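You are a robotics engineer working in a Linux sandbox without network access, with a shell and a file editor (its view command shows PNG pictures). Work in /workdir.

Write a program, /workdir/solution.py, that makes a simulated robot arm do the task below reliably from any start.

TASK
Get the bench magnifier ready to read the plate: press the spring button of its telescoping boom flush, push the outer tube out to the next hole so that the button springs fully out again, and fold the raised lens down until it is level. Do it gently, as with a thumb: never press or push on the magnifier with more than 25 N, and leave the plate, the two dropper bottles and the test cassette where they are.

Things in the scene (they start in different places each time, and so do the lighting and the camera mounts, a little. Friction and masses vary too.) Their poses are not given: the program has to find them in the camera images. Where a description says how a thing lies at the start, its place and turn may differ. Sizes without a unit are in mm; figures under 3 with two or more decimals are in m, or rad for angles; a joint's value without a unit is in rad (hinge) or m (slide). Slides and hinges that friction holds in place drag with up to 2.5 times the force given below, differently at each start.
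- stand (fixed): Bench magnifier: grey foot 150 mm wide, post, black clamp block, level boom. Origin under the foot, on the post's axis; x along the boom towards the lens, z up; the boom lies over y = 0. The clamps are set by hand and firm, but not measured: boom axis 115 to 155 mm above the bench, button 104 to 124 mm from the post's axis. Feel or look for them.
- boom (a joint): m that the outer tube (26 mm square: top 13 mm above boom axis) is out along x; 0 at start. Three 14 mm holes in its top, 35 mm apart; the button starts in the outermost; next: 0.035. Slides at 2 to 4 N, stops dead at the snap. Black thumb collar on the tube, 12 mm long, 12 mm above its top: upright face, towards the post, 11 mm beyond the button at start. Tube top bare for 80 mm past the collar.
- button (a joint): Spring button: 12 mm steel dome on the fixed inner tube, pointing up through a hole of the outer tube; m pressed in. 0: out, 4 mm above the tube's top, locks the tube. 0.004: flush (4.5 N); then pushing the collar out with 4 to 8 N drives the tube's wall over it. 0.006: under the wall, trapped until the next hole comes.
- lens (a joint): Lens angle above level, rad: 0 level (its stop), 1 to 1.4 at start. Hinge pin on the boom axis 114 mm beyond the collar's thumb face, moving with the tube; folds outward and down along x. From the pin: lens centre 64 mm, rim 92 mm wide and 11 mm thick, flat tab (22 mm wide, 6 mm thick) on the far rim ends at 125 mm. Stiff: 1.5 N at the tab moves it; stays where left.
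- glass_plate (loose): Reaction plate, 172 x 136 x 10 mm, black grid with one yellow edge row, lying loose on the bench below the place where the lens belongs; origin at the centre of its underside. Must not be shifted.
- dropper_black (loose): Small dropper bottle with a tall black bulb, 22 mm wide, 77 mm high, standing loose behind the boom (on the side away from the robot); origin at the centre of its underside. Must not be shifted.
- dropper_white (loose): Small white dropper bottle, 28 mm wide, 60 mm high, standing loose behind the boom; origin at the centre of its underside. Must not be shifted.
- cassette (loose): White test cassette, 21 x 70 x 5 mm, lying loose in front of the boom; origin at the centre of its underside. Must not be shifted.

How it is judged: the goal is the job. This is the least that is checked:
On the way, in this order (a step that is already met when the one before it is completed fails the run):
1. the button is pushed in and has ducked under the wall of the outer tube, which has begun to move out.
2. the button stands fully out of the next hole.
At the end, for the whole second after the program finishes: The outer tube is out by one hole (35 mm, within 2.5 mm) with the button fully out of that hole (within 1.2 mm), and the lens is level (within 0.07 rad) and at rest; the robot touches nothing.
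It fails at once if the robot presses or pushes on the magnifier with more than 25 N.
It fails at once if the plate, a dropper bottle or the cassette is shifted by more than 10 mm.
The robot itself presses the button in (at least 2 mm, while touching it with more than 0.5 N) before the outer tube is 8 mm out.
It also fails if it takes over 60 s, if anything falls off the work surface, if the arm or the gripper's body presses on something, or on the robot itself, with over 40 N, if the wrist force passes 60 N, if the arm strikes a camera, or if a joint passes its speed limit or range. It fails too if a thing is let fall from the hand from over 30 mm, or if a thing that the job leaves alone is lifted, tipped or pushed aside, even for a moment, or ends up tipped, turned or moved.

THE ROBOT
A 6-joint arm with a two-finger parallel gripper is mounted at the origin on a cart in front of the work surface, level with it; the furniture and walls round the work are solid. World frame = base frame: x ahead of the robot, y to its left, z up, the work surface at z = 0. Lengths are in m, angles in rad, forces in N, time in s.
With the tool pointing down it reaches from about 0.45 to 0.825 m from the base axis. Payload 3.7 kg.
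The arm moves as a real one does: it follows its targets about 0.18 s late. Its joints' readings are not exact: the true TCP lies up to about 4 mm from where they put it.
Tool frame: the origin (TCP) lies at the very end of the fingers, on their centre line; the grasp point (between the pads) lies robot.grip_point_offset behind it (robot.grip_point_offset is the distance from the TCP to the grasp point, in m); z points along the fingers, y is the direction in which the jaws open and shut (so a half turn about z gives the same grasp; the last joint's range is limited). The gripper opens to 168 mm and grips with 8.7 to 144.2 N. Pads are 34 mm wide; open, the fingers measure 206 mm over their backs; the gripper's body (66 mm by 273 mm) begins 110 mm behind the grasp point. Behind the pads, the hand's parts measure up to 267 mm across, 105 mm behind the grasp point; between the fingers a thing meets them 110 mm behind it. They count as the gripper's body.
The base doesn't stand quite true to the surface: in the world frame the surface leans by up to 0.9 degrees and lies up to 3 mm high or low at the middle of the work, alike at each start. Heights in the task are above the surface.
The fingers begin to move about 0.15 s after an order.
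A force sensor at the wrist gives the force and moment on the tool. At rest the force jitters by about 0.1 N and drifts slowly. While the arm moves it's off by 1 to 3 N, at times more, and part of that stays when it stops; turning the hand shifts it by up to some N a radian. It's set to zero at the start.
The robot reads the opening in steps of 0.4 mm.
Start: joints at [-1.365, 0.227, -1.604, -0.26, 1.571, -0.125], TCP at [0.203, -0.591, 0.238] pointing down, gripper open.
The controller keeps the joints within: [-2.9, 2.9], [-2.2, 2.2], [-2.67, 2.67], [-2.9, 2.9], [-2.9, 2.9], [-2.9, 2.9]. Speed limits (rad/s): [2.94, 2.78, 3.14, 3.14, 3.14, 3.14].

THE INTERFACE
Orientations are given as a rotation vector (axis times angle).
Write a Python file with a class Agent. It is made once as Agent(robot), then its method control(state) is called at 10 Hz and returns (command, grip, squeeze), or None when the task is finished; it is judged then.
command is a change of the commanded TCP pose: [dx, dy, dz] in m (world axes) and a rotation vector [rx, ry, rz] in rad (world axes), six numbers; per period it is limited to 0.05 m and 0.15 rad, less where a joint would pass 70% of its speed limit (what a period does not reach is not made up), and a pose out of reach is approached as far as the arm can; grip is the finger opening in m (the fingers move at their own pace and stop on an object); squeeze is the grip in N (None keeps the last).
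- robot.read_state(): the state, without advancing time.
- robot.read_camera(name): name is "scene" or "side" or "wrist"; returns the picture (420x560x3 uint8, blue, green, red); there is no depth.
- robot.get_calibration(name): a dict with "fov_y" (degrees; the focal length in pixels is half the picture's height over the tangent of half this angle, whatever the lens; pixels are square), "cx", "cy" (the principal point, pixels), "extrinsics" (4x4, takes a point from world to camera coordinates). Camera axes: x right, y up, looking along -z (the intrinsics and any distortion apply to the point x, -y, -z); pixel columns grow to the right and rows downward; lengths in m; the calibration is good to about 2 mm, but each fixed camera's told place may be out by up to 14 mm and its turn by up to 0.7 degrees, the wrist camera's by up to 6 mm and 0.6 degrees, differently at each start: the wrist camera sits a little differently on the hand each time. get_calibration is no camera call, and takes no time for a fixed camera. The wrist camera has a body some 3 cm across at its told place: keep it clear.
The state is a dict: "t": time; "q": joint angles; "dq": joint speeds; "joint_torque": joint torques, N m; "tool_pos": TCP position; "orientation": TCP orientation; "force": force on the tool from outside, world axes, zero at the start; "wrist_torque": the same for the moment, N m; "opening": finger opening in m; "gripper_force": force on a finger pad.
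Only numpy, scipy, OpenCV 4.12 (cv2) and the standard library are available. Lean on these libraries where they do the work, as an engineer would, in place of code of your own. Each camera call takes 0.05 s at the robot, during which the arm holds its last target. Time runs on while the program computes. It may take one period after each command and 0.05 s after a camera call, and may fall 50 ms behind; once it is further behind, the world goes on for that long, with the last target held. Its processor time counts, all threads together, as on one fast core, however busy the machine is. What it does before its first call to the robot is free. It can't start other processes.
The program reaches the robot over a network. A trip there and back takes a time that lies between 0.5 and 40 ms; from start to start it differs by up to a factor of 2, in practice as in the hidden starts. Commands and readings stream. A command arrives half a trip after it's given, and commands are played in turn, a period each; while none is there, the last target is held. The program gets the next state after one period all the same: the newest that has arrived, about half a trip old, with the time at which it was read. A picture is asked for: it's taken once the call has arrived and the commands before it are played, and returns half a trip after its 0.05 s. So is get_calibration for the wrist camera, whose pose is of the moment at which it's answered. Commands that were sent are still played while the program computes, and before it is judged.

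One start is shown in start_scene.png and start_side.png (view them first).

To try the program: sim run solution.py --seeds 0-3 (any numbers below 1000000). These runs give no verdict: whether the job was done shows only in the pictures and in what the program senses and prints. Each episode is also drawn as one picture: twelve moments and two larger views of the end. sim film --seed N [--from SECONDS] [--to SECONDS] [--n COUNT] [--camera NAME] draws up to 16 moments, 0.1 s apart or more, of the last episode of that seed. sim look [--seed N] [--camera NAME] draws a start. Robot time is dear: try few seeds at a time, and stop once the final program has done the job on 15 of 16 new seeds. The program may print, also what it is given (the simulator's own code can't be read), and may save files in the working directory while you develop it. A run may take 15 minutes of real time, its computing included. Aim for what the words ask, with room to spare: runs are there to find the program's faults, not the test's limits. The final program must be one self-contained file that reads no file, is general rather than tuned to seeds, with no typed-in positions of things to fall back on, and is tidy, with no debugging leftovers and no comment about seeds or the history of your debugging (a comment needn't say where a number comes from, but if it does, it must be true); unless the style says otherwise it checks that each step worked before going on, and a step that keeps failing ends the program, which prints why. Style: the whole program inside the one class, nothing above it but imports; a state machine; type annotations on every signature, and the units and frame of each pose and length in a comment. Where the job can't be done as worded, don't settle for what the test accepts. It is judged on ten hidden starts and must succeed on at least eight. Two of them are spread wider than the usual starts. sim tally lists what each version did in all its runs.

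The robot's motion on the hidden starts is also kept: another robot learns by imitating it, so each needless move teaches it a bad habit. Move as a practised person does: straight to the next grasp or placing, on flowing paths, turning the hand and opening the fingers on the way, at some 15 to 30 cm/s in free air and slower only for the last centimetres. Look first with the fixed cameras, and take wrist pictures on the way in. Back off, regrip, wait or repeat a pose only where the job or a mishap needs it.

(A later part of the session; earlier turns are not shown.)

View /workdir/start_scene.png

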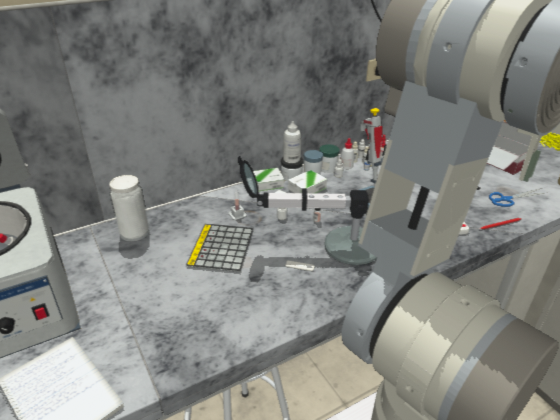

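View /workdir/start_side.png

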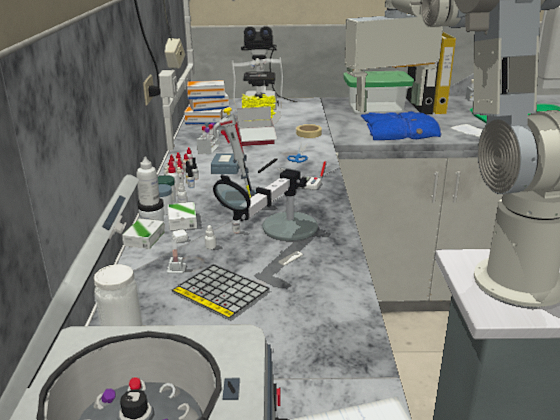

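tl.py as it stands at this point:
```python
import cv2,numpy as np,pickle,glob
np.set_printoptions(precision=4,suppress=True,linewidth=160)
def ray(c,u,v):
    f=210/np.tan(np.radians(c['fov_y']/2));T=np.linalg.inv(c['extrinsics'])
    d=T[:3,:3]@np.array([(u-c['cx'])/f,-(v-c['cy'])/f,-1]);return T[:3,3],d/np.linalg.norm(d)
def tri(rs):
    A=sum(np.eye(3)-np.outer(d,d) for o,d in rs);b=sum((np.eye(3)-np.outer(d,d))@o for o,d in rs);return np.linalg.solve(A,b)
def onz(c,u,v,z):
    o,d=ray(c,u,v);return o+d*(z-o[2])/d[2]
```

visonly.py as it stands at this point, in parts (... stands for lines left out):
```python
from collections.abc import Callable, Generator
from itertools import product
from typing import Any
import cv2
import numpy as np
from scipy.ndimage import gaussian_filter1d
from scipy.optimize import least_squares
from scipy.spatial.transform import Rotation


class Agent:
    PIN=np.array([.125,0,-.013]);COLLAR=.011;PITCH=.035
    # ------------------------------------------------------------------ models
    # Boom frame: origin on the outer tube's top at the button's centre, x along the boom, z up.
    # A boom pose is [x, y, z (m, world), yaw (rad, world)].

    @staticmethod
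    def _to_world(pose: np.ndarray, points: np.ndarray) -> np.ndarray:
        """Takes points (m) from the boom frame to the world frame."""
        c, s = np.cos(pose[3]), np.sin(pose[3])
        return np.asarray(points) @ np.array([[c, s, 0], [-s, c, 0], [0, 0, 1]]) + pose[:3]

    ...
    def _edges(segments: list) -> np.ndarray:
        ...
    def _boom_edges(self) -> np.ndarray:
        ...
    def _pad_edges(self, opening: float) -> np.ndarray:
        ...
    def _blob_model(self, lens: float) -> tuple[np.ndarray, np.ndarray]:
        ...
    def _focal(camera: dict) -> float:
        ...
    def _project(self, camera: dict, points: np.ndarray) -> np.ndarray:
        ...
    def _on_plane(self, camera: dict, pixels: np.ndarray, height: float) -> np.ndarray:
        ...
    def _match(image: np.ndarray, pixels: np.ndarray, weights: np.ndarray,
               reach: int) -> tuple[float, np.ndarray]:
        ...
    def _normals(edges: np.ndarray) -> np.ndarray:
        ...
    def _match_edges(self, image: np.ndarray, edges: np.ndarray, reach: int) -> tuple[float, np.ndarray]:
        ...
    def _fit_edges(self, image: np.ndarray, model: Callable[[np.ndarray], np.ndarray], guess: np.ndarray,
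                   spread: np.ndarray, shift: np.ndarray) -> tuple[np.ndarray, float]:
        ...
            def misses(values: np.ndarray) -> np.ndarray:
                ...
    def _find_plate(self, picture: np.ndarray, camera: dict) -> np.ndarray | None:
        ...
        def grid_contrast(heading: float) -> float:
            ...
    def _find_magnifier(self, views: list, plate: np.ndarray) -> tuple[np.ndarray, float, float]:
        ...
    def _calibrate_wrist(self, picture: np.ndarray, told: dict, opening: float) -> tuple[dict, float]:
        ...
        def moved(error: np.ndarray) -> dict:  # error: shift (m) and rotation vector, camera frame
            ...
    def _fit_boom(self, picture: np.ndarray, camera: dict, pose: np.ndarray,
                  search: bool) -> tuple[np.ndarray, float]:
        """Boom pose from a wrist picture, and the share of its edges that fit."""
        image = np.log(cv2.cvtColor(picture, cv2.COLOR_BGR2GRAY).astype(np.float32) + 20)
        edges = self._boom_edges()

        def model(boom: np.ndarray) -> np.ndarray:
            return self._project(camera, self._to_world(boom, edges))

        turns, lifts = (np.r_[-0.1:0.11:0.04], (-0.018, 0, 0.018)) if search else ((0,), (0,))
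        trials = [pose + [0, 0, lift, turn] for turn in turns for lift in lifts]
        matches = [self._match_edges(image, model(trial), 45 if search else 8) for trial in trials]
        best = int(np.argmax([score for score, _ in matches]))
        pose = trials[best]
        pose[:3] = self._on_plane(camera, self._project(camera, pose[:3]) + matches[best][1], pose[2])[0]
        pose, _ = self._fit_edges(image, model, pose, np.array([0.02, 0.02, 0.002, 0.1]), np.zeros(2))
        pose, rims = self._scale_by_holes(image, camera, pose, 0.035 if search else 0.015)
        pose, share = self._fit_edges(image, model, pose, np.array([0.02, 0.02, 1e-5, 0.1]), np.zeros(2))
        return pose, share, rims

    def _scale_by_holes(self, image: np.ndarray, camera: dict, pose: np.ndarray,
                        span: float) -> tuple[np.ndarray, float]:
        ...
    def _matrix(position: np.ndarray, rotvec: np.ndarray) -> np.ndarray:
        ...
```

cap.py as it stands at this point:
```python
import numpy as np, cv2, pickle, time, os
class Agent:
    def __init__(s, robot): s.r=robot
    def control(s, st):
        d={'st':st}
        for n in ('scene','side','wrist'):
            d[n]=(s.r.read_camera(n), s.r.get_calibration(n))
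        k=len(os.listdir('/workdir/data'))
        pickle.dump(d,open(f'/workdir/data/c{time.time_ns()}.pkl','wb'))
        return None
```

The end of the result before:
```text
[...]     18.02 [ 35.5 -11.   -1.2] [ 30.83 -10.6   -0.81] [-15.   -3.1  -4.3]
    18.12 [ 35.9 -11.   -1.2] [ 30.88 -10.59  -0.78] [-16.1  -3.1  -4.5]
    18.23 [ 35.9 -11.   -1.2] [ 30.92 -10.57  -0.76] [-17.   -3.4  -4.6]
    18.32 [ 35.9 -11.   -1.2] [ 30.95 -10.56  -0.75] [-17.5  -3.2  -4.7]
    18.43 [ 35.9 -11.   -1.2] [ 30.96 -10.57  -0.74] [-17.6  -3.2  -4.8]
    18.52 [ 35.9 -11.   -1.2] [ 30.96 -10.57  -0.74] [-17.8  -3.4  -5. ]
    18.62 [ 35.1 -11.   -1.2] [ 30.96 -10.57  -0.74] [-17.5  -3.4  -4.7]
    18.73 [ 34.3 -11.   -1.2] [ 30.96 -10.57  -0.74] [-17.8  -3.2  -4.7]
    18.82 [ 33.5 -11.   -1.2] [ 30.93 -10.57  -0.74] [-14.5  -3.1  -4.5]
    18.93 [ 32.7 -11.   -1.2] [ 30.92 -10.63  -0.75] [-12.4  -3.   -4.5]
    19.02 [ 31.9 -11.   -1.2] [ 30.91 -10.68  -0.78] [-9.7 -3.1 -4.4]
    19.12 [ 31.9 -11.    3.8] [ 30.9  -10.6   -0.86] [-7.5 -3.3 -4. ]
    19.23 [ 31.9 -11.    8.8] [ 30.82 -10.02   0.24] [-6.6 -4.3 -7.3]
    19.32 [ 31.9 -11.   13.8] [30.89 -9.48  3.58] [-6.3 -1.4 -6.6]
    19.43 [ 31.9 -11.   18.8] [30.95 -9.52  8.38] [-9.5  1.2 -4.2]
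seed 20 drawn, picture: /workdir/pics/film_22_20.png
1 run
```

```bash
cd /workdir; cat > hd.txt <<'E'
from collections.abc import Callable, Generator
from itertools import product
from typing import Any

import cv2
import numpy as np
from scipy.interpolate import CubicHermiteSpline
from scipy.ndimage import gaussian_filter1d
from scipy.optimize import least_squares
from scipy.spatial.transform import Rotation, Slerp


E
cat > main.txt <<'E'
class Agent:
    """Extends the magnifier's boom by one hole and folds its lens level, with the shut fingertips.

    States: look -> approach -> press -> slide -> fold -> leave -> done. A failed step goes through
    "retry" (back to approach) or repeats itself; one that keeps failing ends in "abort".
    Each state is a generator that yields one command per period and returns the next state's name.

    Boom frame: origin on the outer tube's top at the button's centre, x along the boom, z up.
    A boom pose is [x, y, z (m, world), yaw (rad, world)] of that frame. A hand pose is the same for
    the TCP: it points down, its jaws across the heading yaw and its camera trailing.
    """

    Order = tuple[np.ndarray, float, float]       # TCP change (m, rad; world), opening (m), squeeze (N)
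    Steps = Generator[Order, None, str]

    PERIOD = 0.1                                  # s
    TRIES = 3                                     # failures of one step that end the program

    # The magnifier at the start: m, boom frame.
    COLLAR = 0.011                                # x of the thumb face
    PITCH = 0.035                                 # from hole to hole
    PIN = np.array([0.125, 0.0, -0.013])          # the lens's hinge pin
    RIM = 0.0055                                  # half the thickness of the lens's rim
    TAB = 0.114                                   # from the pin to where the tab is pushed

    # The hand: m, along the axes of the boom frame.
    TIP = 0.017                                   # from the TCP to the fingertips' leading edge
    LANDING = -0.0115                             # TCP x at which that edge is between button and collar
    SIDE = -0.011                                 # TCP y that puts the button clear of the pads' groove
    VIEW_OPENING = 0.10                           # lets the camera see the boom between the fingers

    # Forces, N.
    SQUEEZE = 20.0
    FLUSH_FORCE = 7.0                             # more than the button's spring gives
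    STOP_FORCE = 4.0                              # rise above the drag that marks a joint's stop
    PUSH_FORCE = 19.0                             # pushing slows to a halt at this force

    def __init__(self, robot: Any) -> None:
        cv2.setNumThreads(1)
        self.robot = robot
        self.state: dict = {}
        self.aim = np.zeros(4)                    # commanded hand pose
        self.aim_rate = np.zeros(4)               # its rate: m/s and rad/s, world
        self.aim_turn = Rotation.identity()       # commanded TCP orientation, world
        self.grip = 0.0                           # commanded opening, m
        self.boom = np.zeros(4)                   # boom pose
        self.lens = 0.0                           # lens angle, rad
        self.pin = self.PIN                       # hinge pin once the tube is out: m, boom frame
        self.wrist_camera: dict = {}              # calibration, with extrinsics from the tool frame
        self.force_zero = np.zeros(3)             # reading without contact: N, world
        self.failures: dict[str, int] = {}
        self.machine = self._run()

    def control(self, state: dict) -> Order | None:
        """Advances the state machine by one period."""
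        self.state = state
        return next(self.machine, None)

    # ------------------------------------------------------------------ state machine

    def _run(self) -> Generator[Order, None, None]:
        """Runs the states from the pose at the start."""
        self.aim_turn = Rotation.from_rotvec(self.state["orientation"])
        ahead = self.aim_turn.apply([-1, 0, 0])
        self.aim = np.r_[self.state["tool_pos"], np.arctan2(ahead[1], ahead[0])]
        self.grip = self.state["opening"]
        states = {"look": self._look, "approach": self._approach, "press": self._press,
                  "slide": self._slide, "fold": self._fold, "leave": self._leave,
                  "retry": self._retry, "abort": self._abort}
        name = "look"
        while name != "done":
            name = yield from states[name]()

    def _failed(self, step: str, reason: str, again: str) -> str:
        """Reports a failed step; returns the state `again`, or "abort" if the step keeps failing."""
        self.failures[step] = self.failures.get(step, 0) + 1
        giving_up = again == "abort" or self.failures[step] >= self.TRIES
        print(f"{step} failed: {reason}; {'giving up' if giving_up else 'trying again'}")
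        return "abort" if giving_up else again

    def _look(self) -> Steps:
        """Finds the magnifier with the fixed cameras and checks the wrist camera's mount."""
        views = [(self.robot.read_camera(name), self.robot.get_calibration(name))
                 for name in ("scene", "side")]
        plate = self._find_plate(*views[0])
        if plate is None:
            plate = self._find_plate(*views[1])
        if plate is None:
            yield self._order(self.aim)
            return self._failed("look", "the plate is not in sight", "look")
        self.boom, self.lens, score = self._find_magnifier(views, plate)
        self.boom[2] = np.clip(self.boom[2], 0.135, 0.160)    # m, world: within the clamp's range
        self.boom[3] = self.aim[3] + (self.boom[3] - self.aim[3] + np.pi) % (2 * np.pi) - np.pi

        picture, told = self.robot.read_camera("wrist"), self.robot.get_calibration("wrist")
        tool = self._matrix(self.state["tool_pos"], self.state["orientation"])
        told = {**told, "extrinsics": told["extrinsics"] @ tool}
        self.wrist_camera, share = self._calibrate_wrist(picture, told, self.state["opening"])
        if score < 0.05 or share < 0.5:
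            yield self._order(self.aim)
            return self._failed("look", f"poor match (magnifier {score:.2f}, pads {share:.2f})", "look")
        return "approach"

    def _approach(self) -> Steps:
        """Swings in over the button, refining the boom pose from two wrist pictures on the way."""
        self.grip = self.VIEW_OPENING
        # Viewpoint (m), velocity there (m/s), both in the boom frame; mean speed on the way (m/s).
        legs = (([-0.020, -0.018, 0.125], [0.07, 0.03, -0.09], 0.21),
                ([self.LANDING, self.SIDE, 0.055], [0.0, 0.0, -0.10], 0.11))
        for index, (point, velocity, speed) in enumerate(legs):
            yield from self._glide(point, velocity, speed)
            pose, share, rims = self._fit_boom(*self._wrist_view(), self.boom, search=index == 0)
            if share < 0.5 or rims < 0.015:
                return self._failed("approach", f"boom unclear (edges {share:.2f}, holes {rims:.3f})", "retry")
            self.boom = pose
        self.grip = 0.0
        yield from self._glide([self.LANDING, self.SIDE, 0.020], [0.0, 0.0, -0.05], 0.07)
        return "press"

    def _press(self) -> Steps:
        """Lowers a fingertip on to the button until it meets the tube's top."""
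        height = self._local(self.aim)[2]                     # commanded TCP z: m, boom frame
        free = [self.state["force"]]
        deadline = self.state["t"] + 8.0
        while True:
            if self._tip()[2] > 0.008:
                free.append(self.state["force"])
            self.force_zero = np.median(free[-5:], axis=0)
            load = self._force()[2]
            if load > self.FLUSH_FORCE + self.failures.get("slide", 0):
                break
            if height < -0.010 or self.state["t"] > deadline:
                return self._failed("press", "the fingertip met nothing", "retry")
            if self.state["opening"] < 0.03 or height > 0.012:
                height -= self.PERIOD * (0.004 if load > 2.0 else max(0.004, 2.5 * height))
            yield self._order(self._hand([self.LANDING, self.SIDE, height]))
        if self._tip()[2] > 0.006:
            return self._failed("press", "the fingertip met something above the button", "retry")
        self.boom[2] = self.state["tool_pos"][2] + 0.0002     # m: the contact gives a little
        return "slide"

    def _slide(self) -> Steps:
        """Pushes the collar, holding the button down until it is under the wall, out to the snap."""
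        goal = self._local(self.aim) + [0, 0, 0.0005]         # commanded TCP: m, boom frame
        travels, drags = [], []                               # of the tube (m); while it slides (N)
        while True:
            travel = self._tip()[0] + self.TIP - self.COLLAR
            force = self._force()
            travels.append(travel)
            if 0.012 < travel < 0.027:
                drags.append(-force[0])
            if (drags and travel > self.PITCH - 0.004 and travel - travels[-2] < 0.0003
                    and -force[0] > np.median(drags) + self.STOP_FORCE):
                break
            if len(travels) > 15 and travel - travels[-15] < 0.0005:
                return self._failed("slide", f"the tube stuck {1000 * travel:.0f} mm out",
                                    "retry" if travel < 0.006 else "abort")
            if travel > self.PITCH + 0.006:
                return self._failed("slide", "the button did not catch in the next hole", "abort")
            ducked = travel > 0.008
            if ducked:
                goal[2] = min(goal[2] + 0.0015, 0.004)
            speed = (2.0 if ducked else 1.0) * 0.001 * (self.PUSH_FORCE - np.linalg.norm(force))
            goal[0] += self.PERIOD * min(speed, max(0.005, 1.8 * (self.PITCH - 0.002 - travel)))
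            yield self._order(self._hand(goal))

        self.pin = self.PIN + [travel, 0, 0]
        self.aim_rate = np.zeros(4)
        clear = self._tip() + [-0.003, 0, 0]                  # off the thumb face: m, boom frame
        yield self._order(self._hand(clear))
        yield from self._glide([clear[0], clear[1], 0.026], [0.04, 0.0, 0.12], 0.07)
        return "fold"

    def _fold(self) -> Steps:
        """Leads the lens by its tab along its arc, down to its stop."""
        angle, speed = min(self.lens + 0.15, 1.55), 0.10      # rad; m/s along the arc
        tangent = np.array([np.sin(angle), 0, -np.cos(angle)])
        yield from self._glide(self._on_arc(angle), speed * tangent, 0.16)
        self.force_zero = self.state["force"]
        drags = [0.0]                                         # N, along the arc
        while True:
            edge = self._tip() + [self.TIP, 0, 0] - self.pin  # leading edge from the pin: m, boom frame
            reached = np.arctan2(edge[2], edge[0]) - self.RIM / self.TAB
            force = self._force()
            load = force @ [-np.sin(reached), 0, np.cos(reached)]
            if reached > 0.08:
                drags.append(load)
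            elif load > np.median(drags[-5:]) + self.STOP_FORCE:
                return "leave"
            if np.linalg.norm(force) > 14.0 or angle < -0.12:
                self.lens = max(self.lens, 1.4) if angle < -0.12 else reached + 0.1
                yield from self._glide(self._on_arc(min(self.lens + 0.15, 1.55)), np.zeros(3), 0.08)
                return self._failed("fold", f"no stop felt at level (hand at {reached:.2f} rad)", "fold")
            angle -= self.PERIOD * np.clip(3.0 * self.TAB * (angle - 0.02), 0.006, speed) / self.TAB
            yield self._order(self._hand(self._on_arc(angle)))

    def _leave(self) -> Steps:
        """Lifts the hand off the lens."""
        self.aim_rate = np.array([0.0, 0.0, 0.03, 0.0])
        yield from self._glide(self._tip() + [0, 0, 0.04], np.zeros(3), 0.08)
        return "done"

    def _retry(self) -> Steps:
        """Rises from the boom for a fresh look at it."""
        self.aim_rate = np.zeros(4)
        yield self._order(self._hand(self._tip()))
        yield from self._glide([-0.020, self.SIDE, 0.16], np.zeros(3), 0.12)
        return "approach"

    def _abort(self) -> Steps:
        """Takes the load off the magnifier and ends the program."""
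        if self.state["t"] > 0 and self.grip < self.state["opening"] + 0.001 and self.grip == 0.0:
            yield self._order(self._hand(self._tip()))
            yield from self._glide(self._tip() + [-0.003, 0, 0.04], np.zeros(3), 0.08)
        return "done"

    # ------------------------------------------------------------------ motion and sensing

    def _hand(self, point: np.ndarray | list) -> np.ndarray:
        """Hand pose in line with the boom for a TCP point (m, boom frame)."""
        return np.r_[self._to_world(self.boom, point), self.boom[3]]

    def _local(self, point: np.ndarray) -> np.ndarray:
        """Takes a point (m) from the world frame to the boom frame."""
        return Rotation.from_euler("z", -self.boom[3]).apply(point[:3] - self.boom[:3])

    def _tip(self) -> np.ndarray:
        """Measured TCP: m, boom frame."""
        return self._local(self.state["tool_pos"])

    def _force(self) -> np.ndarray:
        """Contact force on the hand: N, boom frame."""
        return Rotation.from_euler("z", -self.boom[3]).apply(self.state["force"] - self.force_zero)

    def _on_arc(self, angle: float) -> np.ndarray:
        """TCP (m, boom frame) that puts the leading edge on the lens when it is at angle (rad)."""
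        c, s = np.cos(angle), np.sin(angle)
        return self.pin + [self.TAB * c - self.RIM * s - self.TIP, 0, self.TAB * s + self.RIM * c]

    def _order(self, pose: np.ndarray) -> Order:
        """Command that takes the commanded hand pose to pose."""
        turn = Rotation.from_euler("xz", [np.pi, pose[3] - np.pi])
        change = np.r_[pose[:3] - self.aim[:3], (turn * self.aim_turn.inv()).as_rotvec()]
        self.aim, self.aim_turn, self.aim_rate = pose, turn, (pose - self.aim) / self.PERIOD
        return change, self.grip, self.SQUEEZE

    def _glide(self, point: np.ndarray | list, velocity: np.ndarray | list,
               speed: float) -> Generator[Order, None, None]:
        """Curves on from the present motion to pass point (m) with velocity (m/s), both in the
        boom frame, at about the given mean speed (m/s)."""
        end = self._hand(point)
        end_rate = self._hand(velocity) - self.boom
        count = max(3, round(np.linalg.norm(end[:3] - self.aim[:3]) / speed / self.PERIOD))
        path = CubicHermiteSpline([0, count * self.PERIOD], [self.aim, end], [self.aim_rate, end_rate])
        for step in range(1, count + 1):
            yield self._order(path(step * self.PERIOD))

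    def _wrist_view(self) -> tuple[np.ndarray, dict]:
        """A wrist picture and its camera (extrinsics from the world) at the moment it was taken."""
        before = self.robot.read_state()
        picture = self.robot.read_camera("wrist")
        after = self.robot.read_state()
        share = np.clip(1 - 0.05 / (after["t"] - before["t"]), 0, 1)    # taken 0.05 s before `after`
        turn = Slerp([0, 1], Rotation.from_rotvec([before["orientation"], after["orientation"]]))(share)
        tool = self._matrix((1 - share) * before["tool_pos"] + share * after["tool_pos"], turn.as_rotvec())
        extrinsics = self.wrist_camera["extrinsics"] @ np.linalg.inv(tool)
        return picture, {**self.wrist_camera, "extrinsics": extrinsics}

E
python3 - <<'E'
s=open('vis.txt').read()
s=s.replace("""    # Boom frame: origin on the outer tube's top at the button's centre, x along the boom, z up.
    # A boom pose is [x, y, z (m, world), yaw (rad, world)].
""","")
s=s.replace('''search: bool) -> tuple[np.ndarray, float]:
        """Boom pose from a wrist picture, and the share of its edges that fit."""''','''search: bool) -> tuple[np.ndarray, float, float]:
        """Refines a boom pose from a wrist picture; search says that it is only roughly known.

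        Returns the pose, the share of its edges that fit and the contrast of the holes' rims.
        """''')
open('solution.py','w').write(open('hd.txt').read()+open('main.txt').read()+s)
E
cat > mk.sh <<'E'
# dev build: solution.py plus logging
sed 's/^class Agent:/class Base:/' solution.py > dev.py
cat >> dev.py <<'P'

import pickle,time
class Agent(Base):
    def __init__(s,r):
        super().__init__(r);s.L=[];s.F=[];s.name='';s.ev=[]
        for n in ('look','approach','press','slide','fold','leave','retry','abort'):
            def w(n=n,f=getattr(s,'_'+n)):
                s.name=n;s.ev.append(f"{n}@{s.state['t']:.1f}")
                b=s.boom.copy();r=yield from f()
                if n=='press': s.ev.append(f"[dz {1e3*(s.boom[2]-b[2]):.1f}]")
                if n=='slide': s.ev.append(f"[travel {1e3*(s.pin[0]-.125):.1f}]")
                if n=='fold': s.ev.append(f"[endz {1e3*(s._tip()[2]+.0075):.1f}]")
                if n=='look': s.ev.append(f"[lens {s.lens:.2f}]")
                return r
            setattr(s,'_'+n,w)
    def _fit_boom(s,im,c,p,search):
        r=super()._fit_boom(im,c,p,search);s.F.append((im,c,p.copy(),search,r[0].copy()));s.ev.append(f"[{((r[0]-p)*1e3).round(1).tolist()} {r[1]:.2f} {r[2]:.3f}]");return r
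    def _find_magnifier(s,v,p):
        r=super()._find_magnifier(v,p);s.V=v;s.ev.append(f"[score {r[2]:.2f}]");return r
    def _calibrate_wrist(s,*a):
        r=super()._calibrate_wrist(*a);s.C=a;s.ev.append(f"[pads {r[1]:.2f}]");return r
    def control(s,st):
        r=super().control(st)
        s.L.append((s.name,st['t'],s._local(s.aim),s._tip(),s._force(),st))
        if r is None:
            pk={n:round(max(np.linalg.norm(l[4]) for l in s.L if l[0]==n),1).item() for n in ('press','slide','fold','leave') if any(l[0]==n for l in s.L)}
            k=time.time_ns()%10**13
            print(k,s.boom.round(3),' '.join(s.ev),pk)
            pickle.dump(dict(L=s.L,F=s.F,V=s.V,C=s.C,boom=s.boom,pin=s.pin,end=[(s.robot.read_camera(n),s.robot.get_calibration(n)) for n in ('scene','side','wrist')]),open(f'/workdir/data/r{k}.pkl','wb'))
        return r
P
E
cat > pl.py <<'E'
from tl import *
import sys
d=pickle.load(open(sorted(glob.glob('data/r*.pkl'))[-1] if len(sys.argv)<2 else f'data/r{sys.argv[1]}.pkl','rb'))
for n,t,a,p,f,st in d['L']:
    if n not in('approach',): print(n,f'{t:.1f}',(a*1e3).round(1),(p*1e3).round(1),f.round(1),round(st['opening'],3))
E
sh mk.sh; sim run dev.py --seeds 21; python3 pl.py
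```

```text
seed 21: ran (17.74 s, 0.07 s of it while the program computed)
  peaks (forces smoothed over 0.04 s; joint_speed as a share of its limit): {'wrist_N': 12.3, 'joint_speed': 0.26}
  printed:
    9072521745534 [ 0.575 -0.085  0.145  1.415] look@0.0 [score 0.37] [pads 0.77] [lens 1.14] approach@0.0 [[3.3, 0.5, -7.8, -3.8] 0.90 0.075] [[0.8, -0.6, 0.8, 1.5] 0.88 0.078] press@4.5 [dz 1.4] slide@6.0 [travel 36.2] fold@10.8 [endz -5.4] leave@15.7 {'press': 4.7, 'slide': 11.8, 'fold': 4.7, 'leave': 4.7}
seed 21 drawn, picture: /workdir/pics/film_23_21.png
1 run
press 4.5 [-11.5 -11.   15. ] [-12.  -10.8  30.6] [0. 0. 0.] 0.055
press 4.6 [-11.5 -11.   11.2] [-12.  -11.1  25.2] [0.2 1.1 0.1] 0.039
press 4.7 [-11.5 -11.    8.4] [-12.  -11.2  20.3] [ 0.2  0.9 -0.5] 0.024
press 4.8 [-11.5 -11.    6.3] [-12.  -11.2  15.7] [-0.1 -0.1 -0.4] 0.008
press 4.9 [-11.5 -11.    4.7] [-12.  -11.1  12. ] [0.5 0.1 0.2] 0.001
press 5.0 [-11.5 -11.    3.6] [-12.  -11.2   9.3] [-0.2 -0.3  0. ] 0.0
press 5.1 [-11.5 -11.    2.7] [-12.  -11.2   7.3] [ 0.1 -0.7 -0.1] 0.0
press 5.2 [-11.5 -11.    2. ] [-12.  -11.2   5.8] [-0.5 -0.4 -0.2] 0.0
press 5.3 [-11.5 -11.    1.6] [-12.1 -11.4   4.8] [0.5 0.6 2. ] 0.0
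press 5.4 [-11.5 -11.    1.2] [-12.1 -11.4   3.9] [0.3 0.5 3.2] 0.0
press 5.5 [-11.5 -11.    0.8] [-12.  -11.4   3.3] [0.5 0.8 3. ] 0.0
press 5.6 [-11.5 -11.    0.4] [-12.  -11.3   2.8] [0.6 0.6 3.3] 0.0
press 5.7 [-11.5 -11.    0. ] [-12.  -11.3   2.3] [0.6 0.6 3.4] 0.0
press 5.8 [-11.5 -11.   -0.4] [-12.  -11.3   1.9] [0.2 0.2 3.8] 0.0
press 5.9 [-11.5 -11.   -0.8] [-12.  -11.3   1.4] [0.6 0.8 4.6] 0.0
slide 6.0 [-10.5 -11.   -1.7] [-12.  -11.5  -0.2] [1.9 2.7 8.3] 0.0
slide 6.1 [ -9.8 -11.   -1.7] [-12.  -11.6  -0.4] [ 2.5  4.4 10.6] 0.0
slide 6.2 [ -9.1 -11.   -1.7] [-12.  -11.6  -0.4] [-0.7  4.6 10.9] 0.0
slide 6.3 [ -8.3 -11.   -1.7] [-12.  -11.5  -0.4] [-2.8  4.1 10.3] 0.0
slide 6.4 [ -7.5 -11.   -1.7] [-11.9 -11.5  -0.4] [-4.4  3.1  9.5] 0.0
slide 6.5 [ -6.7 -11.   -1.7] [-11.6 -11.5  -0.4] [-5.3  2.3  9.5] 0.0
slide 6.6 [ -5.9 -11.   -1.7] [-10.9 -11.5  -0.4] [-5.1  2.3  9. ] 0.0
slide 6.7 [ -5.1 -11.   -1.7] [-10.1 -11.5  -0.4] [-5.2  2.5  9.4] 0.0
slide 6.8 [ -4.2 -11.   -1.7] [ -9.3 -11.5  -0.4] [-5.1  2.6  9.1] 0.0
slide 6.9 [ -3.4 -11.   -1.7] [ -8.7 -11.5  -0.4] [-5.9  1.9  8.5] 0.0
slide 7.0 [ -2.6 -11.   -1.7] [ -8.3 -11.4  -0.4] [-7.1  0.9  8.6] 0.0
slide 7.1 [ -1.7 -11.   -1.7] [ -7.5 -11.4  -0.4] [-5.6  0.7  8.5] 0.0
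slide 7.2 [ -0.9 -11.   -1.7] [ -6.8 -11.4  -0.3] [-7.   0.1  8.1] 0.0
slide 7.3 [ -0.  -11.   -1.7] [ -6.  -11.5  -0.3] [-7.3 -1.   7. ] 0.0
slide 7.4 [  0.8 -11.   -1.7] [ -5.1 -11.5  -0.3] [-7.5 -1.1  7.4] 0.0
slide 7.5 [  1.7 -11.   -1.7] [ -4.2 -11.5  -0.3] [-7.3 -0.8  7.3] 0.0
slide 7.6 [  2.6 -11.   -1.7] [ -3.4 -11.5  -0.3] [-6.9 -0.3  7.5] 0.0
slide 7.7 [  3.5 -11.   -1.7] [ -2.5 -11.5  -0.3] [-6.6 -0.6  7. ] 0.0
slide 7.8 [  4.4 -11.   -1.7] [ -1.6 -11.5  -0.3] [-7.7 -0.8  6.7] 0.0
slide 7.9 [  5.4 -11.   -1.7] [ -0.7 -11.4  -0.3] [-4.8 -1.1  6.9] 0.0
slide 8.0 [  6.6 -11.   -1.7] [  0.7 -11.5  -0.3] [-3.9 -0.1  6.7] 0.0
slide 8.1 [  8.9 -11.   -0.2] [  2.  -11.5  -0.3] [-3.1  0.3  6.7] 0.0
slide 8.2 [ 11.2 -11.    1.3] [  3.1 -11.5  -0.3] [-3.3 -0.8  6.5] 0.0
slide 8.3 [ 13.4 -11.    2.8] [  4.7 -11.3  -0.4] [-3.7 -2.4  6.7] 0.0
slide 8.4 [ 15.9 -11.    4. ] [  6.8 -11.    0.1] [-4.3 -4.7  1.7] 0.0
slide 8.5 [ 18.6 -11.    4. ] [  9.3 -10.3   0.8] [-4.1 -2.8 -2.3] 0.0
slide 8.6 [ 21.1 -11.    4. ] [ 12.2 -10.    2. ] [-4.6 -1.4 -4.3] 0.0
slide 8.7 [ 23.2 -11.    4. ] [ 15.2 -10.3   3.3] [-4.4 -0.  -4.2] 0.0
slide 8.8 [ 24.8 -11.    4. ] [ 18.2 -10.6   4.1] [-4.2  0.7 -3.6] 0.0
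slide 8.9 [ 25.9 -11.    4. ] [ 21.  -10.9   4.5] [-0.9 -0.1 -1.4] 0.0
slide 9.0 [ 26.6 -11.    4. ] [ 23.1 -11.1   4.8] [-2.4  0.6 -2.4] 0.0
slide 9.1 [ 27.1 -11.    4. ] [ 24.6 -11.1   4.9] [-2.6  0.2 -2.5] 0.0
slide 9.2 [ 27.6 -11.    4. ] [ 25.6 -11.2   5. ] [-1.8  0.  -2.2] 0.0
slide 9.3 [ 28.1 -11.    4. ] [ 26.2 -11.2   5.1] [-2.7  0.1 -2.2] 0.0
slide 9.4 [ 28.6 -11.    4. ] [ 26.8 -11.2   5.2] [-2.7  0.1 -2.4] 0.0
slide 9.5 [ 29.1 -11.    4. ] [ 27.3 -11.3   5.2] [-2.7 -0.2 -1.8] 0.0
slide 9.6 [ 29.6 -11.    4. ] [ 27.8 -11.3   5.3] [-2.9  0.  -2. ] 0.0
slide 9.7 [ 30.1 -11.    4. ] [ 28.3 -11.3   5.3] [-2.7  0.2 -1.9] 0.0
slide 9.8 [ 30.6 -11.    4. ] [ 28.8 -11.3   5.2] [-2.5  0.4 -2.3] 0.0
slide 9.9 [ 31.1 -11.    4. ] [ 29.3 -11.3   5.1] [-2.8  0.1 -1.7] 0.0
slide 10.0 [ 31.6 -11.    4. ] [ 29.8 -11.3   5.1] [-3.  -0.  -1.4] 0.0
slide 10.1 [ 32.1 -11.    4. ] [ 29.9 -11.3   5.1] [-4.4 -0.1 -1.1] 0.0
slide 10.2 [ 32.6 -11.    4. ] [ 30.  -11.3   5. ] [-6.2 -0.1 -1.2] 0.0
slide 10.3 [ 33.1 -11.    4. ] [ 30.1 -11.2   5. ] [-7.1 -0.2 -1.4] 0.0
slide 10.4 [ 27.2 -11.2   5.1] [ 30.2 -11.2   5.1] [-8.4 -0.4 -1.3] 0.0
slide 10.5 [ 23.7 -11.4   8.3] [ 30.2 -11.2   5.1] [-9.4 -0.5 -1.5] 0.0
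slide 10.6 [ 24.1 -11.3  15.5] [ 30.1 -11.2   5. ] [-1.2 -1.1 -1. ] 0.0
slide 10.7 [ 27.2 -11.2  26. ] [ 28.  -11.    6.1] [-0.4 -0.9 -0.5] 0.0
fold 10.8 [ 32.8 -10.9  36.8] [ 25.4 -10.9  10.6] [-1.  -0.2 -0.8] 0.0
fold 10.9 [ 43.  -10.   47.9] [ 25.4 -11.3  19. ] [-0.1 -0.5 -0.8] 0.0
fold 11.0 [56.6 -8.7 58.8] [ 28.3 -11.7  29.7] [-0.8  0.5 -0.4] 0.0
fold 11.1 [72.9 -7.2 69.2] [ 35.1 -11.4  40.7] [-1.7 -0.9 -0.2] 0.0
fold 11.2 [90.7 -5.6 78.7] [ 45.6 -10.6  51.7] [-0.8 -0.6 -0.9] 0.0
fold 11.3 [109.2  -3.9  86.8] [59.4 -9.5 62.5] [-1.4 -1.2 -1.4] 0.0
fold 11.4 [127.4  -2.4  93.2] [75.7 -8.1 72.8] [-0.5  0.6  0.7] 0.0
fold 11.5 [144.3  -1.2  97.5] [93.5 -6.5 81.9] [ 1.2  1.1 -0.8] 0.0
fold 11.6 [159.   -0.3  99.2] [111.9  -4.7  89.3] [ 0.3  0.5 -1. ] 0.0
fold 11.7 [170.5   0.   98.1] [129.7  -3.3  95.7] [ 0.3 -0.1 -0.7] 0.0
fold 11.8 [180.1   0.   95.3] [145.9  -2.1  99.3] [0. 0. 0.] 0.0
fold 11.9 [189.5   0.   91.8] [159.7  -1.   99.5] [-0.3  1.2 -2.4] 0.0
fold 12.0 [198.5   0.   87.4] [170.8  -0.1  97.3] [ 0.5  1.1 -1.3] 0.0
fold 12.1 [207.1   0.   82.3] [180.6   0.1  94.4] [-1.6  0.7 -0.9] 0.0
fold 12.2 [215.2   0.   76.4] [189.3  -0.2  90.9] [-3.5  1.  -1.9] 0.0
fold 12.3 [222.7   0.   69.8] [198.1  -0.3  86.6] [-3.5  0.5 -2. ] 0.0
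fold 12.4 [229.7   0.   62.6] [206.8  -0.7  82. ] [-3.8  0.9 -1.9] 0.0
fold 12.5 [236.   -0.   54.8] [215.2  -1.1  76.5] [-3.9  1.3 -1.3] 0.0
fold 12.6 [241.6   0.   46.5] [222.9  -0.8  69.6] [-4.   2.  -1.4] 0.0
fold 12.7 [246.4  -0.   37.8] [229.9  -0.6  62.2] [-2.3  0.6 -1. ] 0.0
fold 12.8 [250.5   0.   28.6] [236.2  -0.5  54.3] [-1.4 -0.1 -0.9] 0.0
fold 12.9 [253.7   0.   19.2] [241.8  -0.5  45.9] [-2.1 -0.2 -0.7] 0.0
fold 13.0 [255.6  -0.   11.9] [246.6  -0.4  37.1] [-2.2 -0.1 -0.1] 0.0
fold 13.1 [256.6   0.    6.8] [250.6  -0.3  27.9] [-0.3  1.2  1. ] 0.0
fold 13.2 [257.2  -0.    3.2] [253.7  -0.   19.2] [0.1 0.6 1.1] 0.0
fold 13.3 [257.5   0.    0.7] [255.5   0.1  12.4] [ 1.6 -0.  -0.1] 0.0
fold 13.4 [257.7   0.   -1.1] [256.5   0.    7.7] [2.4 0.1 0.1] 0.0
fold 13.5 [257.8   0.   -2.3] [257.1  -0.1   4.4] [1.6 0.7 0. ] 0.0
fold 13.6 [257.9   0.   -3.2] [257.4  -0.1   2. ] [1.4 0.4 0.5] 0.0
fold 13.7 [257.9   0.   -3.8] [257.4  -0.2   0.2] [0.9 0.5 0.5] 0.0
fold 13.8 [258.   -0.   -4.4] [257.4  -0.2  -1.1] [0.7 0.5 0.3] 0.0
fold 13.9 [258.   0.  -5.] [257.5  -0.2  -2. ] [0.7 0.2 0.2] 0.0
fold 14.0 [258.1  -0.   -5.6] [257.6  -0.2  -2.7] [1.5 0.1 0.4] 0.0
fold 14.1 [258.1   0.   -6.2] [257.5  -0.2  -3.4] [0.9 0.  0.7] 0.0
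fold 14.2 [258.1   0.   -6.8] [257.6  -0.2  -4.1] [1.7 0.3 0.8] 0.0
fold 14.3 [258.2  -0.   -7.4] [257.6  -0.2  -4.7] [1.3 0.8 0.6] 0.0
fold 14.4 [258.2   0.   -8. ] [257.7  -0.2  -5.4] [1.4 0.7 0.2] 0.0
fold 14.5 [258.2  -0.   -8.6] [257.7  -0.2  -6. ] [1.8 0.4 0.3] 0.0
fold 14.6 [258.3  -0.   -9.2] [257.7  -0.2  -6.6] [1.7 0.6 0.2] 0.0
fold 14.7 [258.3  -0.   -9.8] [257.8  -0.2  -7.2] [1.4 0.7 0.4] 0.0
fold 14.8 [258.3   0.  -10.4] [257.8  -0.2  -7.8] [1.5 0.8 0.3] 0.0
fold 14.9 [258.3   0.  -11. ] [257.7  -0.2  -8.4] [1.2 0.9 0.5] 0.0
fold 15.0 [258.3   0.  -11.6] [257.8  -0.2  -9. ] [1.4 0.6 0.2] 0.0
fold 15.1 [258.3  -0.  -12.2] [257.8  -0.2  -9.6] [1.4 0.9 0.3] 0.0
fold 15.2 [258.3   0.  -12.8] [257.8  -0.2 -10.2] [1.1 0.9 0.7] 0.0
fold 15.3 [258.3   0.  -13.4] [257.8  -0.3 -10.7] [1.2 0.5 1.3] 0.0
fold 15.4 [258.3  -0.  -14. ] [257.8  -0.3 -11.2] [0.4 0.3 1.9] 0.0
fold 15.5 [258.3   0.  -14.6] [257.8  -0.4 -11.8] [0.9 0.6 2.7] 0.0
fold 15.6 [258.3  -0.  -15.2] [257.9  -0.4 -12.3] [0.6 0.7 3.6] 0.0
leave 15.7 [258.3  -0.   -8.9] [257.9  -0.4 -12.9] [0.6 0.4 4.6] 0.0
leave 15.8 [258.1  -0.2   1.9] [257.9  -0.4 -13.3] [0.7 1.  4.2] 0.0
leave 15.9 [258.   -0.3  13.7] [257.6   0.5 -13. ] [2.4 0.2 2.3] 0.0
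leave 16.0 [257.9  -0.4  23.2] [257.1   1.3  -7.6] [-0.6  0.  -4. ] 0.0
leave 16.1 [257.9  -0.4  27.1] [257.1   0.7   3.4] [-0.9  0.2 -2.2] 0.0
leave 16.2 [257.9  -0.4  27.1] [257.6  -0.7  15.9] [ 0.4  0.3 -1.5] 0.0
```

View /workdir/pics/film_23_21.png

```bash
cd /workdir; cat > e.py <<'E'
from tl import *
import sys
n=int(sys.argv[1]);out=[]
for f in sorted(glob.glob('data/r*.pkl'))[-n:]:
    d=pickle.load(open(f,'rb'));k=3 if n<3 else 1.5
    out.append(np.hstack([cv2.resize(im[120:300,120:400],None,fx=k,fy=k,interpolation=cv2.INTER_CUBIC) for im,c in d['end'][:2]]))
if n>2: out=[np.hstack(out[i:i+2]) for i in range(0,n,2)]
cv2.imwrite('m.png',np.vstack(out))
E
python3 e.py 1
```

View /workdir/m.png

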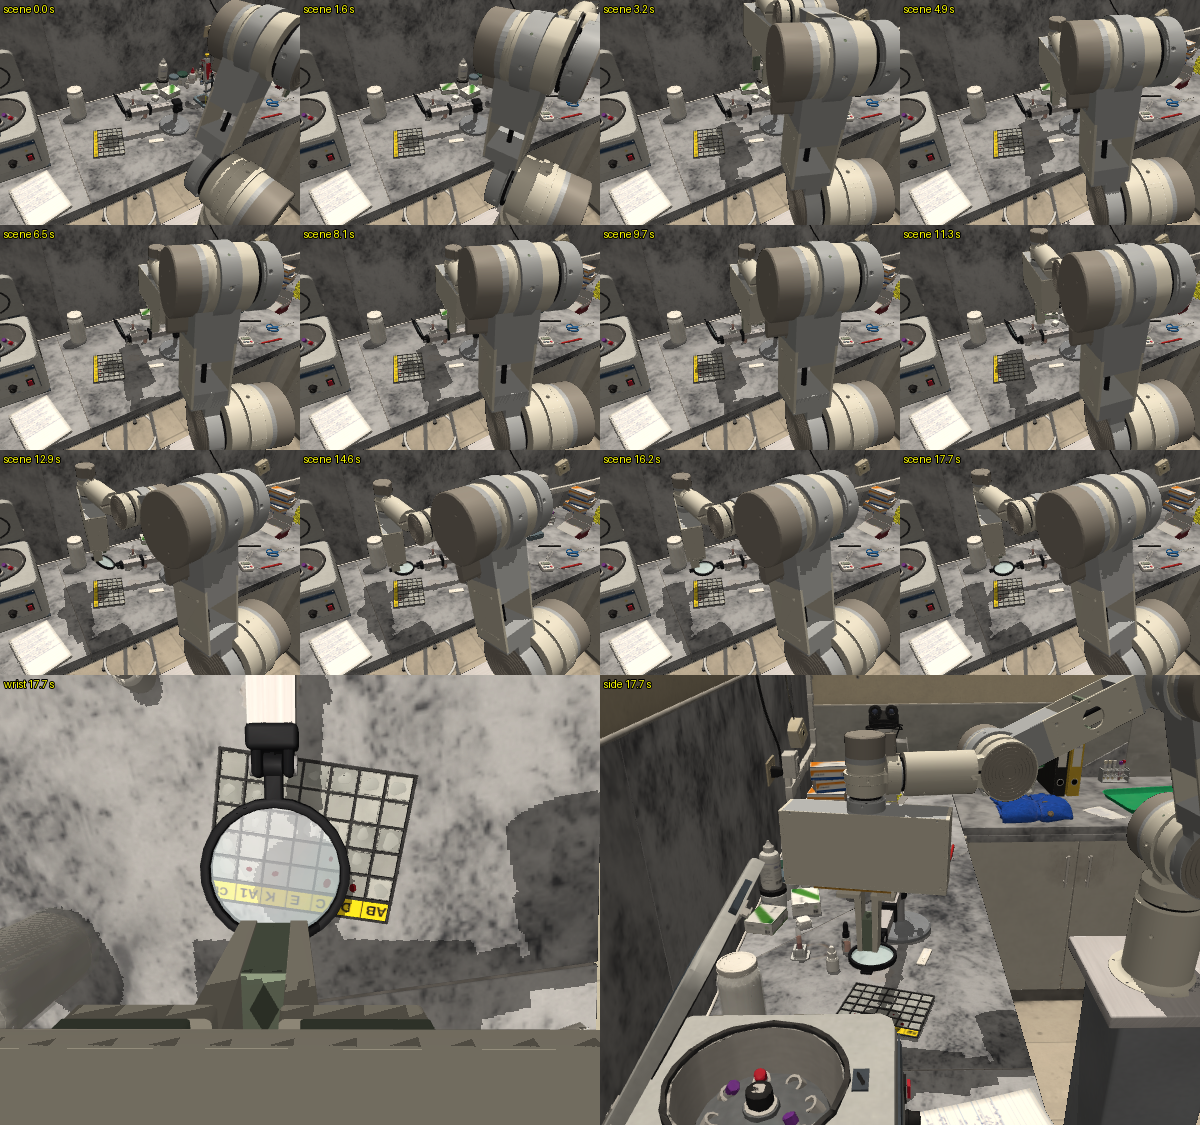

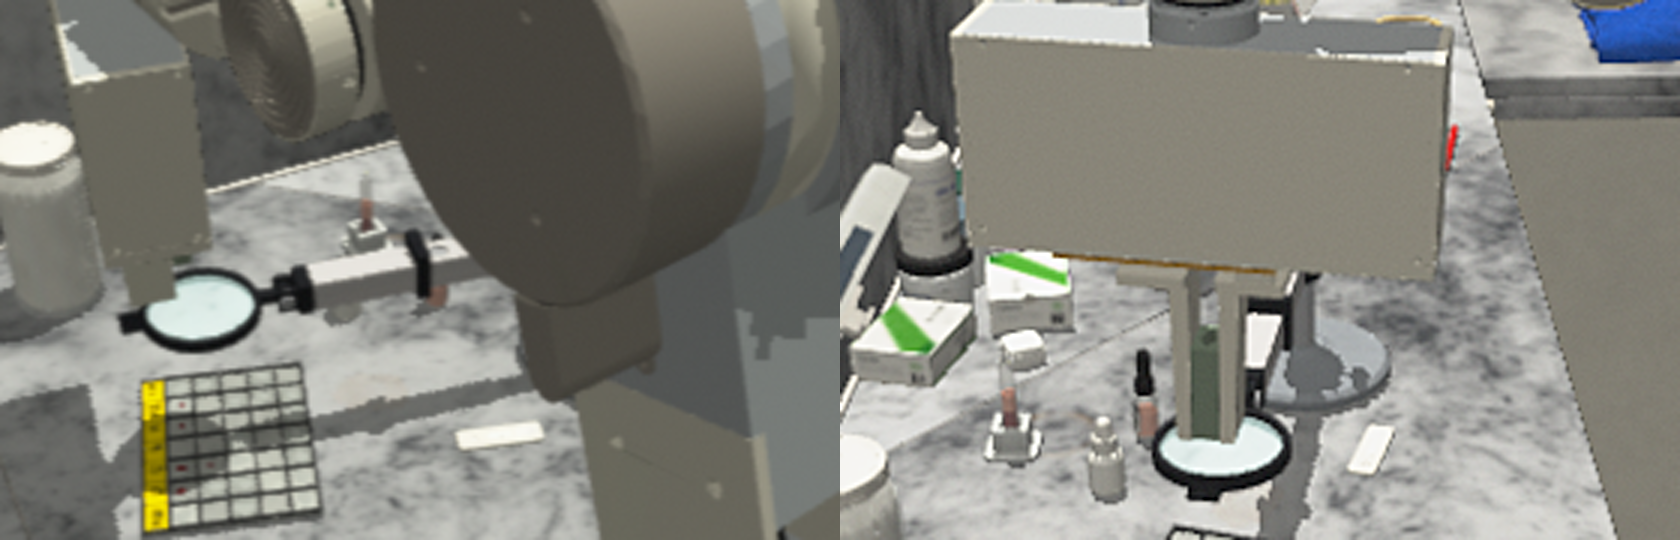

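```bash
cd /workdir; python3 - <<'E'
s=open('solution.py').read()
def rep(a,b):
    global s
    assert s.count(a)==1,a
    s=s.replace(a,b)
rep('''            pose, share, rims = self._fit_boom(*self._wrist_view(), self.boom, search=index == 0)
''','''            doubt = 1 + self.failures.get("approach", 0) if index == 0 else 0
            pose, share, rims = self._fit_boom(*self._wrist_view(), self.boom, doubt)
''')
rep('''search: bool) -> tuple[np.ndarray, float, float]:
        """Refines a boom pose from a wrist picture; search says that it is only roughly known.
''','''doubt: int) -> tuple[np.ndarray, float, float]:
        """Refines a boom pose from a wrist picture, searching the wider the greater the doubt (0 up).
''')
rep('''        turns, lifts = (np.r_[-0.1:0.11:0.04], (-0.018, 0, 0.018)) if search else ((0,), (0,))
''','''        turns = 0.04 * np.arange(-3 * doubt, 3 * doubt + 1)                 # rad
        lifts = (-0.018, 0, 0.018) if doubt else (0,)                       # m, world z
''')
rep("45 if search else 8","8 + 42 * doubt")
rep("0.035 if search else","0.035 if doubt else")
rep('''        free = [self.state["force"]]
''','''        free = [self.state["force"]]                          # readings above the button: N, world
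        felt = []                                             # TCP z (m, boom frame) and load (N)
''')
rep('''            load = self._force()[2]
''','''            load = self._force()[2]
            felt.append((self._tip()[2], load))
''')
rep('''        if self._tip()[2] > 0.006:
            return self._failed("press", "the fingertip met something above the button", "retry")
''','''        bottom = self._tip()[2]
        spring = [force for z, force in felt if 0.0005 < z - bottom < 0.0035]
        if bottom > 0.007 or not spring or np.median(spring) < 1.2:
            return self._failed("press", "the fingertip stopped without feeling the button's spring", "retry")
''')
rep('''        self.aim_rate = np.zeros(4)
        clear = self._tip() + [-0.003, 0, 0]                  # off the thumb face: m, boom frame
        yield self._order(self._hand(clear))
        yield from self._glide([clear[0], clear[1], 0.026], [0.04, 0.0, 0.12], 0.07)
''','''        yield from self._lift([-0.002, 0, 0.020], [0.04, 0.0, 0.12])
''')
a=s.index("            if reached > 0.08:");b=s.index("    # ------------------------------------------------------------------ motion and")
s=s[:a]+'''            if reached > 0.04:
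                drags.append(load)
            elif load > np.median(drags[-5:]) + self.LEVEL_FORCE:
                return "leave"
            if np.linalg.norm(force) > self.BLOCKED_FORCE:
                self.lens = reached
                yield from self._lift([-0.010, 0, 0.010], np.zeros(3))
                return self._failed("fold", f"the lens is blocked at {reached:.2f} rad", "fold")
            if reached < -0.12:
                return self._failed("fold", "the lens's stop was not felt", "abort")
            angle -= self.PERIOD * np.clip(3.5 * self.TAB * angle, 0.011, speed) / self.TAB
            yield self._order(self._hand(self._on_arc(angle)))

    def _leave(self) -> Steps:
        """Lifts the hand off the lens."""
        yield from self._lift([0, 0, 0.04], np.zeros(3))
        return "done"

    def _retry(self) -> Steps:
        """Rises from the boom for a fresh look at it."""
        yield from self._lift([-0.002, 0, 0.020], [0.0, 0.0, 0.12])
        self.grip = self.VIEW_OPENING
        yield from self._glide([-0.030, self.SIDE, 0.16], np.zeros(3), 0.12)
        return "approach"

    def _abort(self) -> Steps:
        """Ends the program, first lifting the fingers if they are shut for work on the magnifier."""
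        if self.grip == 0.0:
            yield from self._lift([-0.003, 0, 0.04], np.zeros(3))
        return "done"

'''+s[b:]
rep('''    def _wrist_view(''','''    def _lift(self, offset: list, velocity: np.ndarray | list) -> Generator[Order, None, None]:
        """Lets go of the load, then rises by offset (m) to velocity (m/s), both in the boom frame."""
        start = self._tip()
        yield self._order(self._hand(start + [offset[0], 0, 0.002]))
        self.aim_rate = np.array([0.0, 0.0, 0.03, 0.0])
        yield from self._glide(start + offset, velocity, 0.08)

    def _wrist_view(''')
rep('''    STOP_FORCE = 4.0                              # rise above the drag that marks a joint's stop
    PUSH_FORCE = 19.0                             # pushing slows to a halt at this force
''','''    PUSH_FORCE = 19.0                             # pushing the collar slows to a halt at this force
    SNAP_FORCE = 4.0                              # rise above the tube's drag that marks the snap
    LEVEL_FORCE = 3.0                             # rise above the lens's drag that marks its stop
    BLOCKED_FORCE = 14.0                          # far more than the lens needs
''')
rep("self.STOP_FORCE","self.SNAP_FORCE")
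open('solution.py','w').write(s)
E
sh mk.sh; sim run dev.py --seeds 30-35 | grep -v -e drawn -e printed; python3 e.py 6
```

View /workdir/m.png

```text
seed 30: ran (17.31 s, 0.06 s of it while the program computed)
  peaks (forces smoothed over 0.04 s; joint_speed as a share of its limit): {'wrist_N': 14.48, 'joint_speed': 0.19}
    9163794640694 [ 0.592 -0.071  0.134  1.796] look@0.0 [score 0.39] [pads 0.89] [lens 1.02] approach@0.0 [[-13.2, 5.5, -1.8, 8.5] 0.88 0.061] [[-0.4, -0.7, -1.5, 3.8] 0.84 0.071] press@4.8 [dz 1.5] slide@6.2 [travel 36.8] fold@11.6 [endz -3.8] leave@15.2 {'press': 7.3, 'slide': 14.7, 'fold': 3.1, 'leave': 3.8}
seed 31: ran (16.73 s, 0.06 s of it while the program computed)
  peaks (forces smoothed over 0.04 s; joint_speed as a share of its limit): {'wrist_N': 13.54, 'joint_speed': 0.18}
    9162910462486 [ 0.624 -0.177  0.163  1.807] look@0.0 [score 0.27] [pads 0.74] [lens 1.20] approach@0.0 [[-2.0, -3.6, 1.0, -31.9] 0.93 0.073] [[0.9, -0.6, 0.6, 0.7] 0.85 0.074] press@4.5 [dz 1.2] slide@6.1 [travel 35.9] fold@11.0 [endz -2.7] leave@14.6 {'press': 7.0, 'slide': 13.7, 'fold': 3.6, 'leave': 3.9}
seed 32: ran (15.63 s, 0.06 s of it while the program computed)
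  peaks (forces smoothed over 0.04 s; joint_speed as a share of its limit): {'wrist_N': 13.17, 'joint_speed': 0.19}
    9163634460633 [ 0.565 -0.13   0.152  1.768] look@0.0 [score 0.33] [pads 0.73] [lens 1.02] approach@0.0 [[-6.5, 5.7, 5.7, -10.2] 0.79 0.043] [[-0.4, -0.9, -2.2, 2.6] 0.82 0.065] press@4.3 [dz 3.9] slide@5.4 [travel 35.7] fold@9.9 [endz -3.9] leave@13.5 {'press': 5.0, 'slide': 13.3, 'fold': 2.8, 'leave': 4.0}
seed 33: ran (16.52 s, 0.07 s of it while the program computed)
  peaks (forces smoothed over 0.04 s; joint_speed as a share of its limit): {'wrist_N': 13.77, 'joint_speed': 0.21}
    9164685291901 [ 0.494 -0.09   0.145  1.699] look@0.0 [score 0.30] [pads 0.81] [lens 1.38] approach@0.0 [[1.1, 15.5, 8.9, -9.4] 0.83 0.074] [[-0.0, -0.8, -0.1, 2.5] 0.81 0.076] press@4.3 [dz 0.8] slide@5.9 [travel 36.6] fold@10.5 [endz -4.8] leave@14.4 {'press': 3.9, 'slide': 13.6, 'fold': 4.3, 'leave': 5.9}
seed 34: ran (15.61 s, 0.06 s of it while the program computed)
  peaks (forces smoothed over 0.04 s; joint_speed as a share of its limit): {'wrist_N': 11.89, 'joint_speed': 0.22}
    9178120691110 [ 0.532 -0.227  0.131  1.623] look@0.0 [score 0.22] [pads 0.85] [lens 1.26] approach@0.0 [[5.3, -16.1, -19.0, -3.5] 0.85 0.061] [[0.8, 0.0, -0.7, -1.3] 0.85 0.073] press@4.1 [dz 2.9] slide@5.3 [travel 35.6] fold@9.8 [endz -4.2] leave@13.5 {'press': 4.6, 'slide': 12.2, 'fold': 3.6, 'leave': 5.4}
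seed 35: ran (16.02 s, 0.06 s of it while the program computed)
  peaks (forces smoothed over 0.04 s; joint_speed as a share of its limit): {'wrist_N': 13.46, 'joint_speed': 0.27}
    9179370567325 [ 0.494 -0.151  0.156  1.431] look@0.0 [score 0.37] [pads 0.86] [lens 1.14] approach@0.0 [[1.7, 19.1, -0.2, 36.6] 0.89 0.052] [[0.3, -1.6, 2.4, -2.0] 0.87 0.061] press@4.0 [dz 2.5] slide@5.3 [travel 36.4] fold@10.2 [endz -4.6] leave@13.9 {'press': 4.9, 'slide': 14.0, 'fold': 4.7, 'leave': 6.4}
6 run
```

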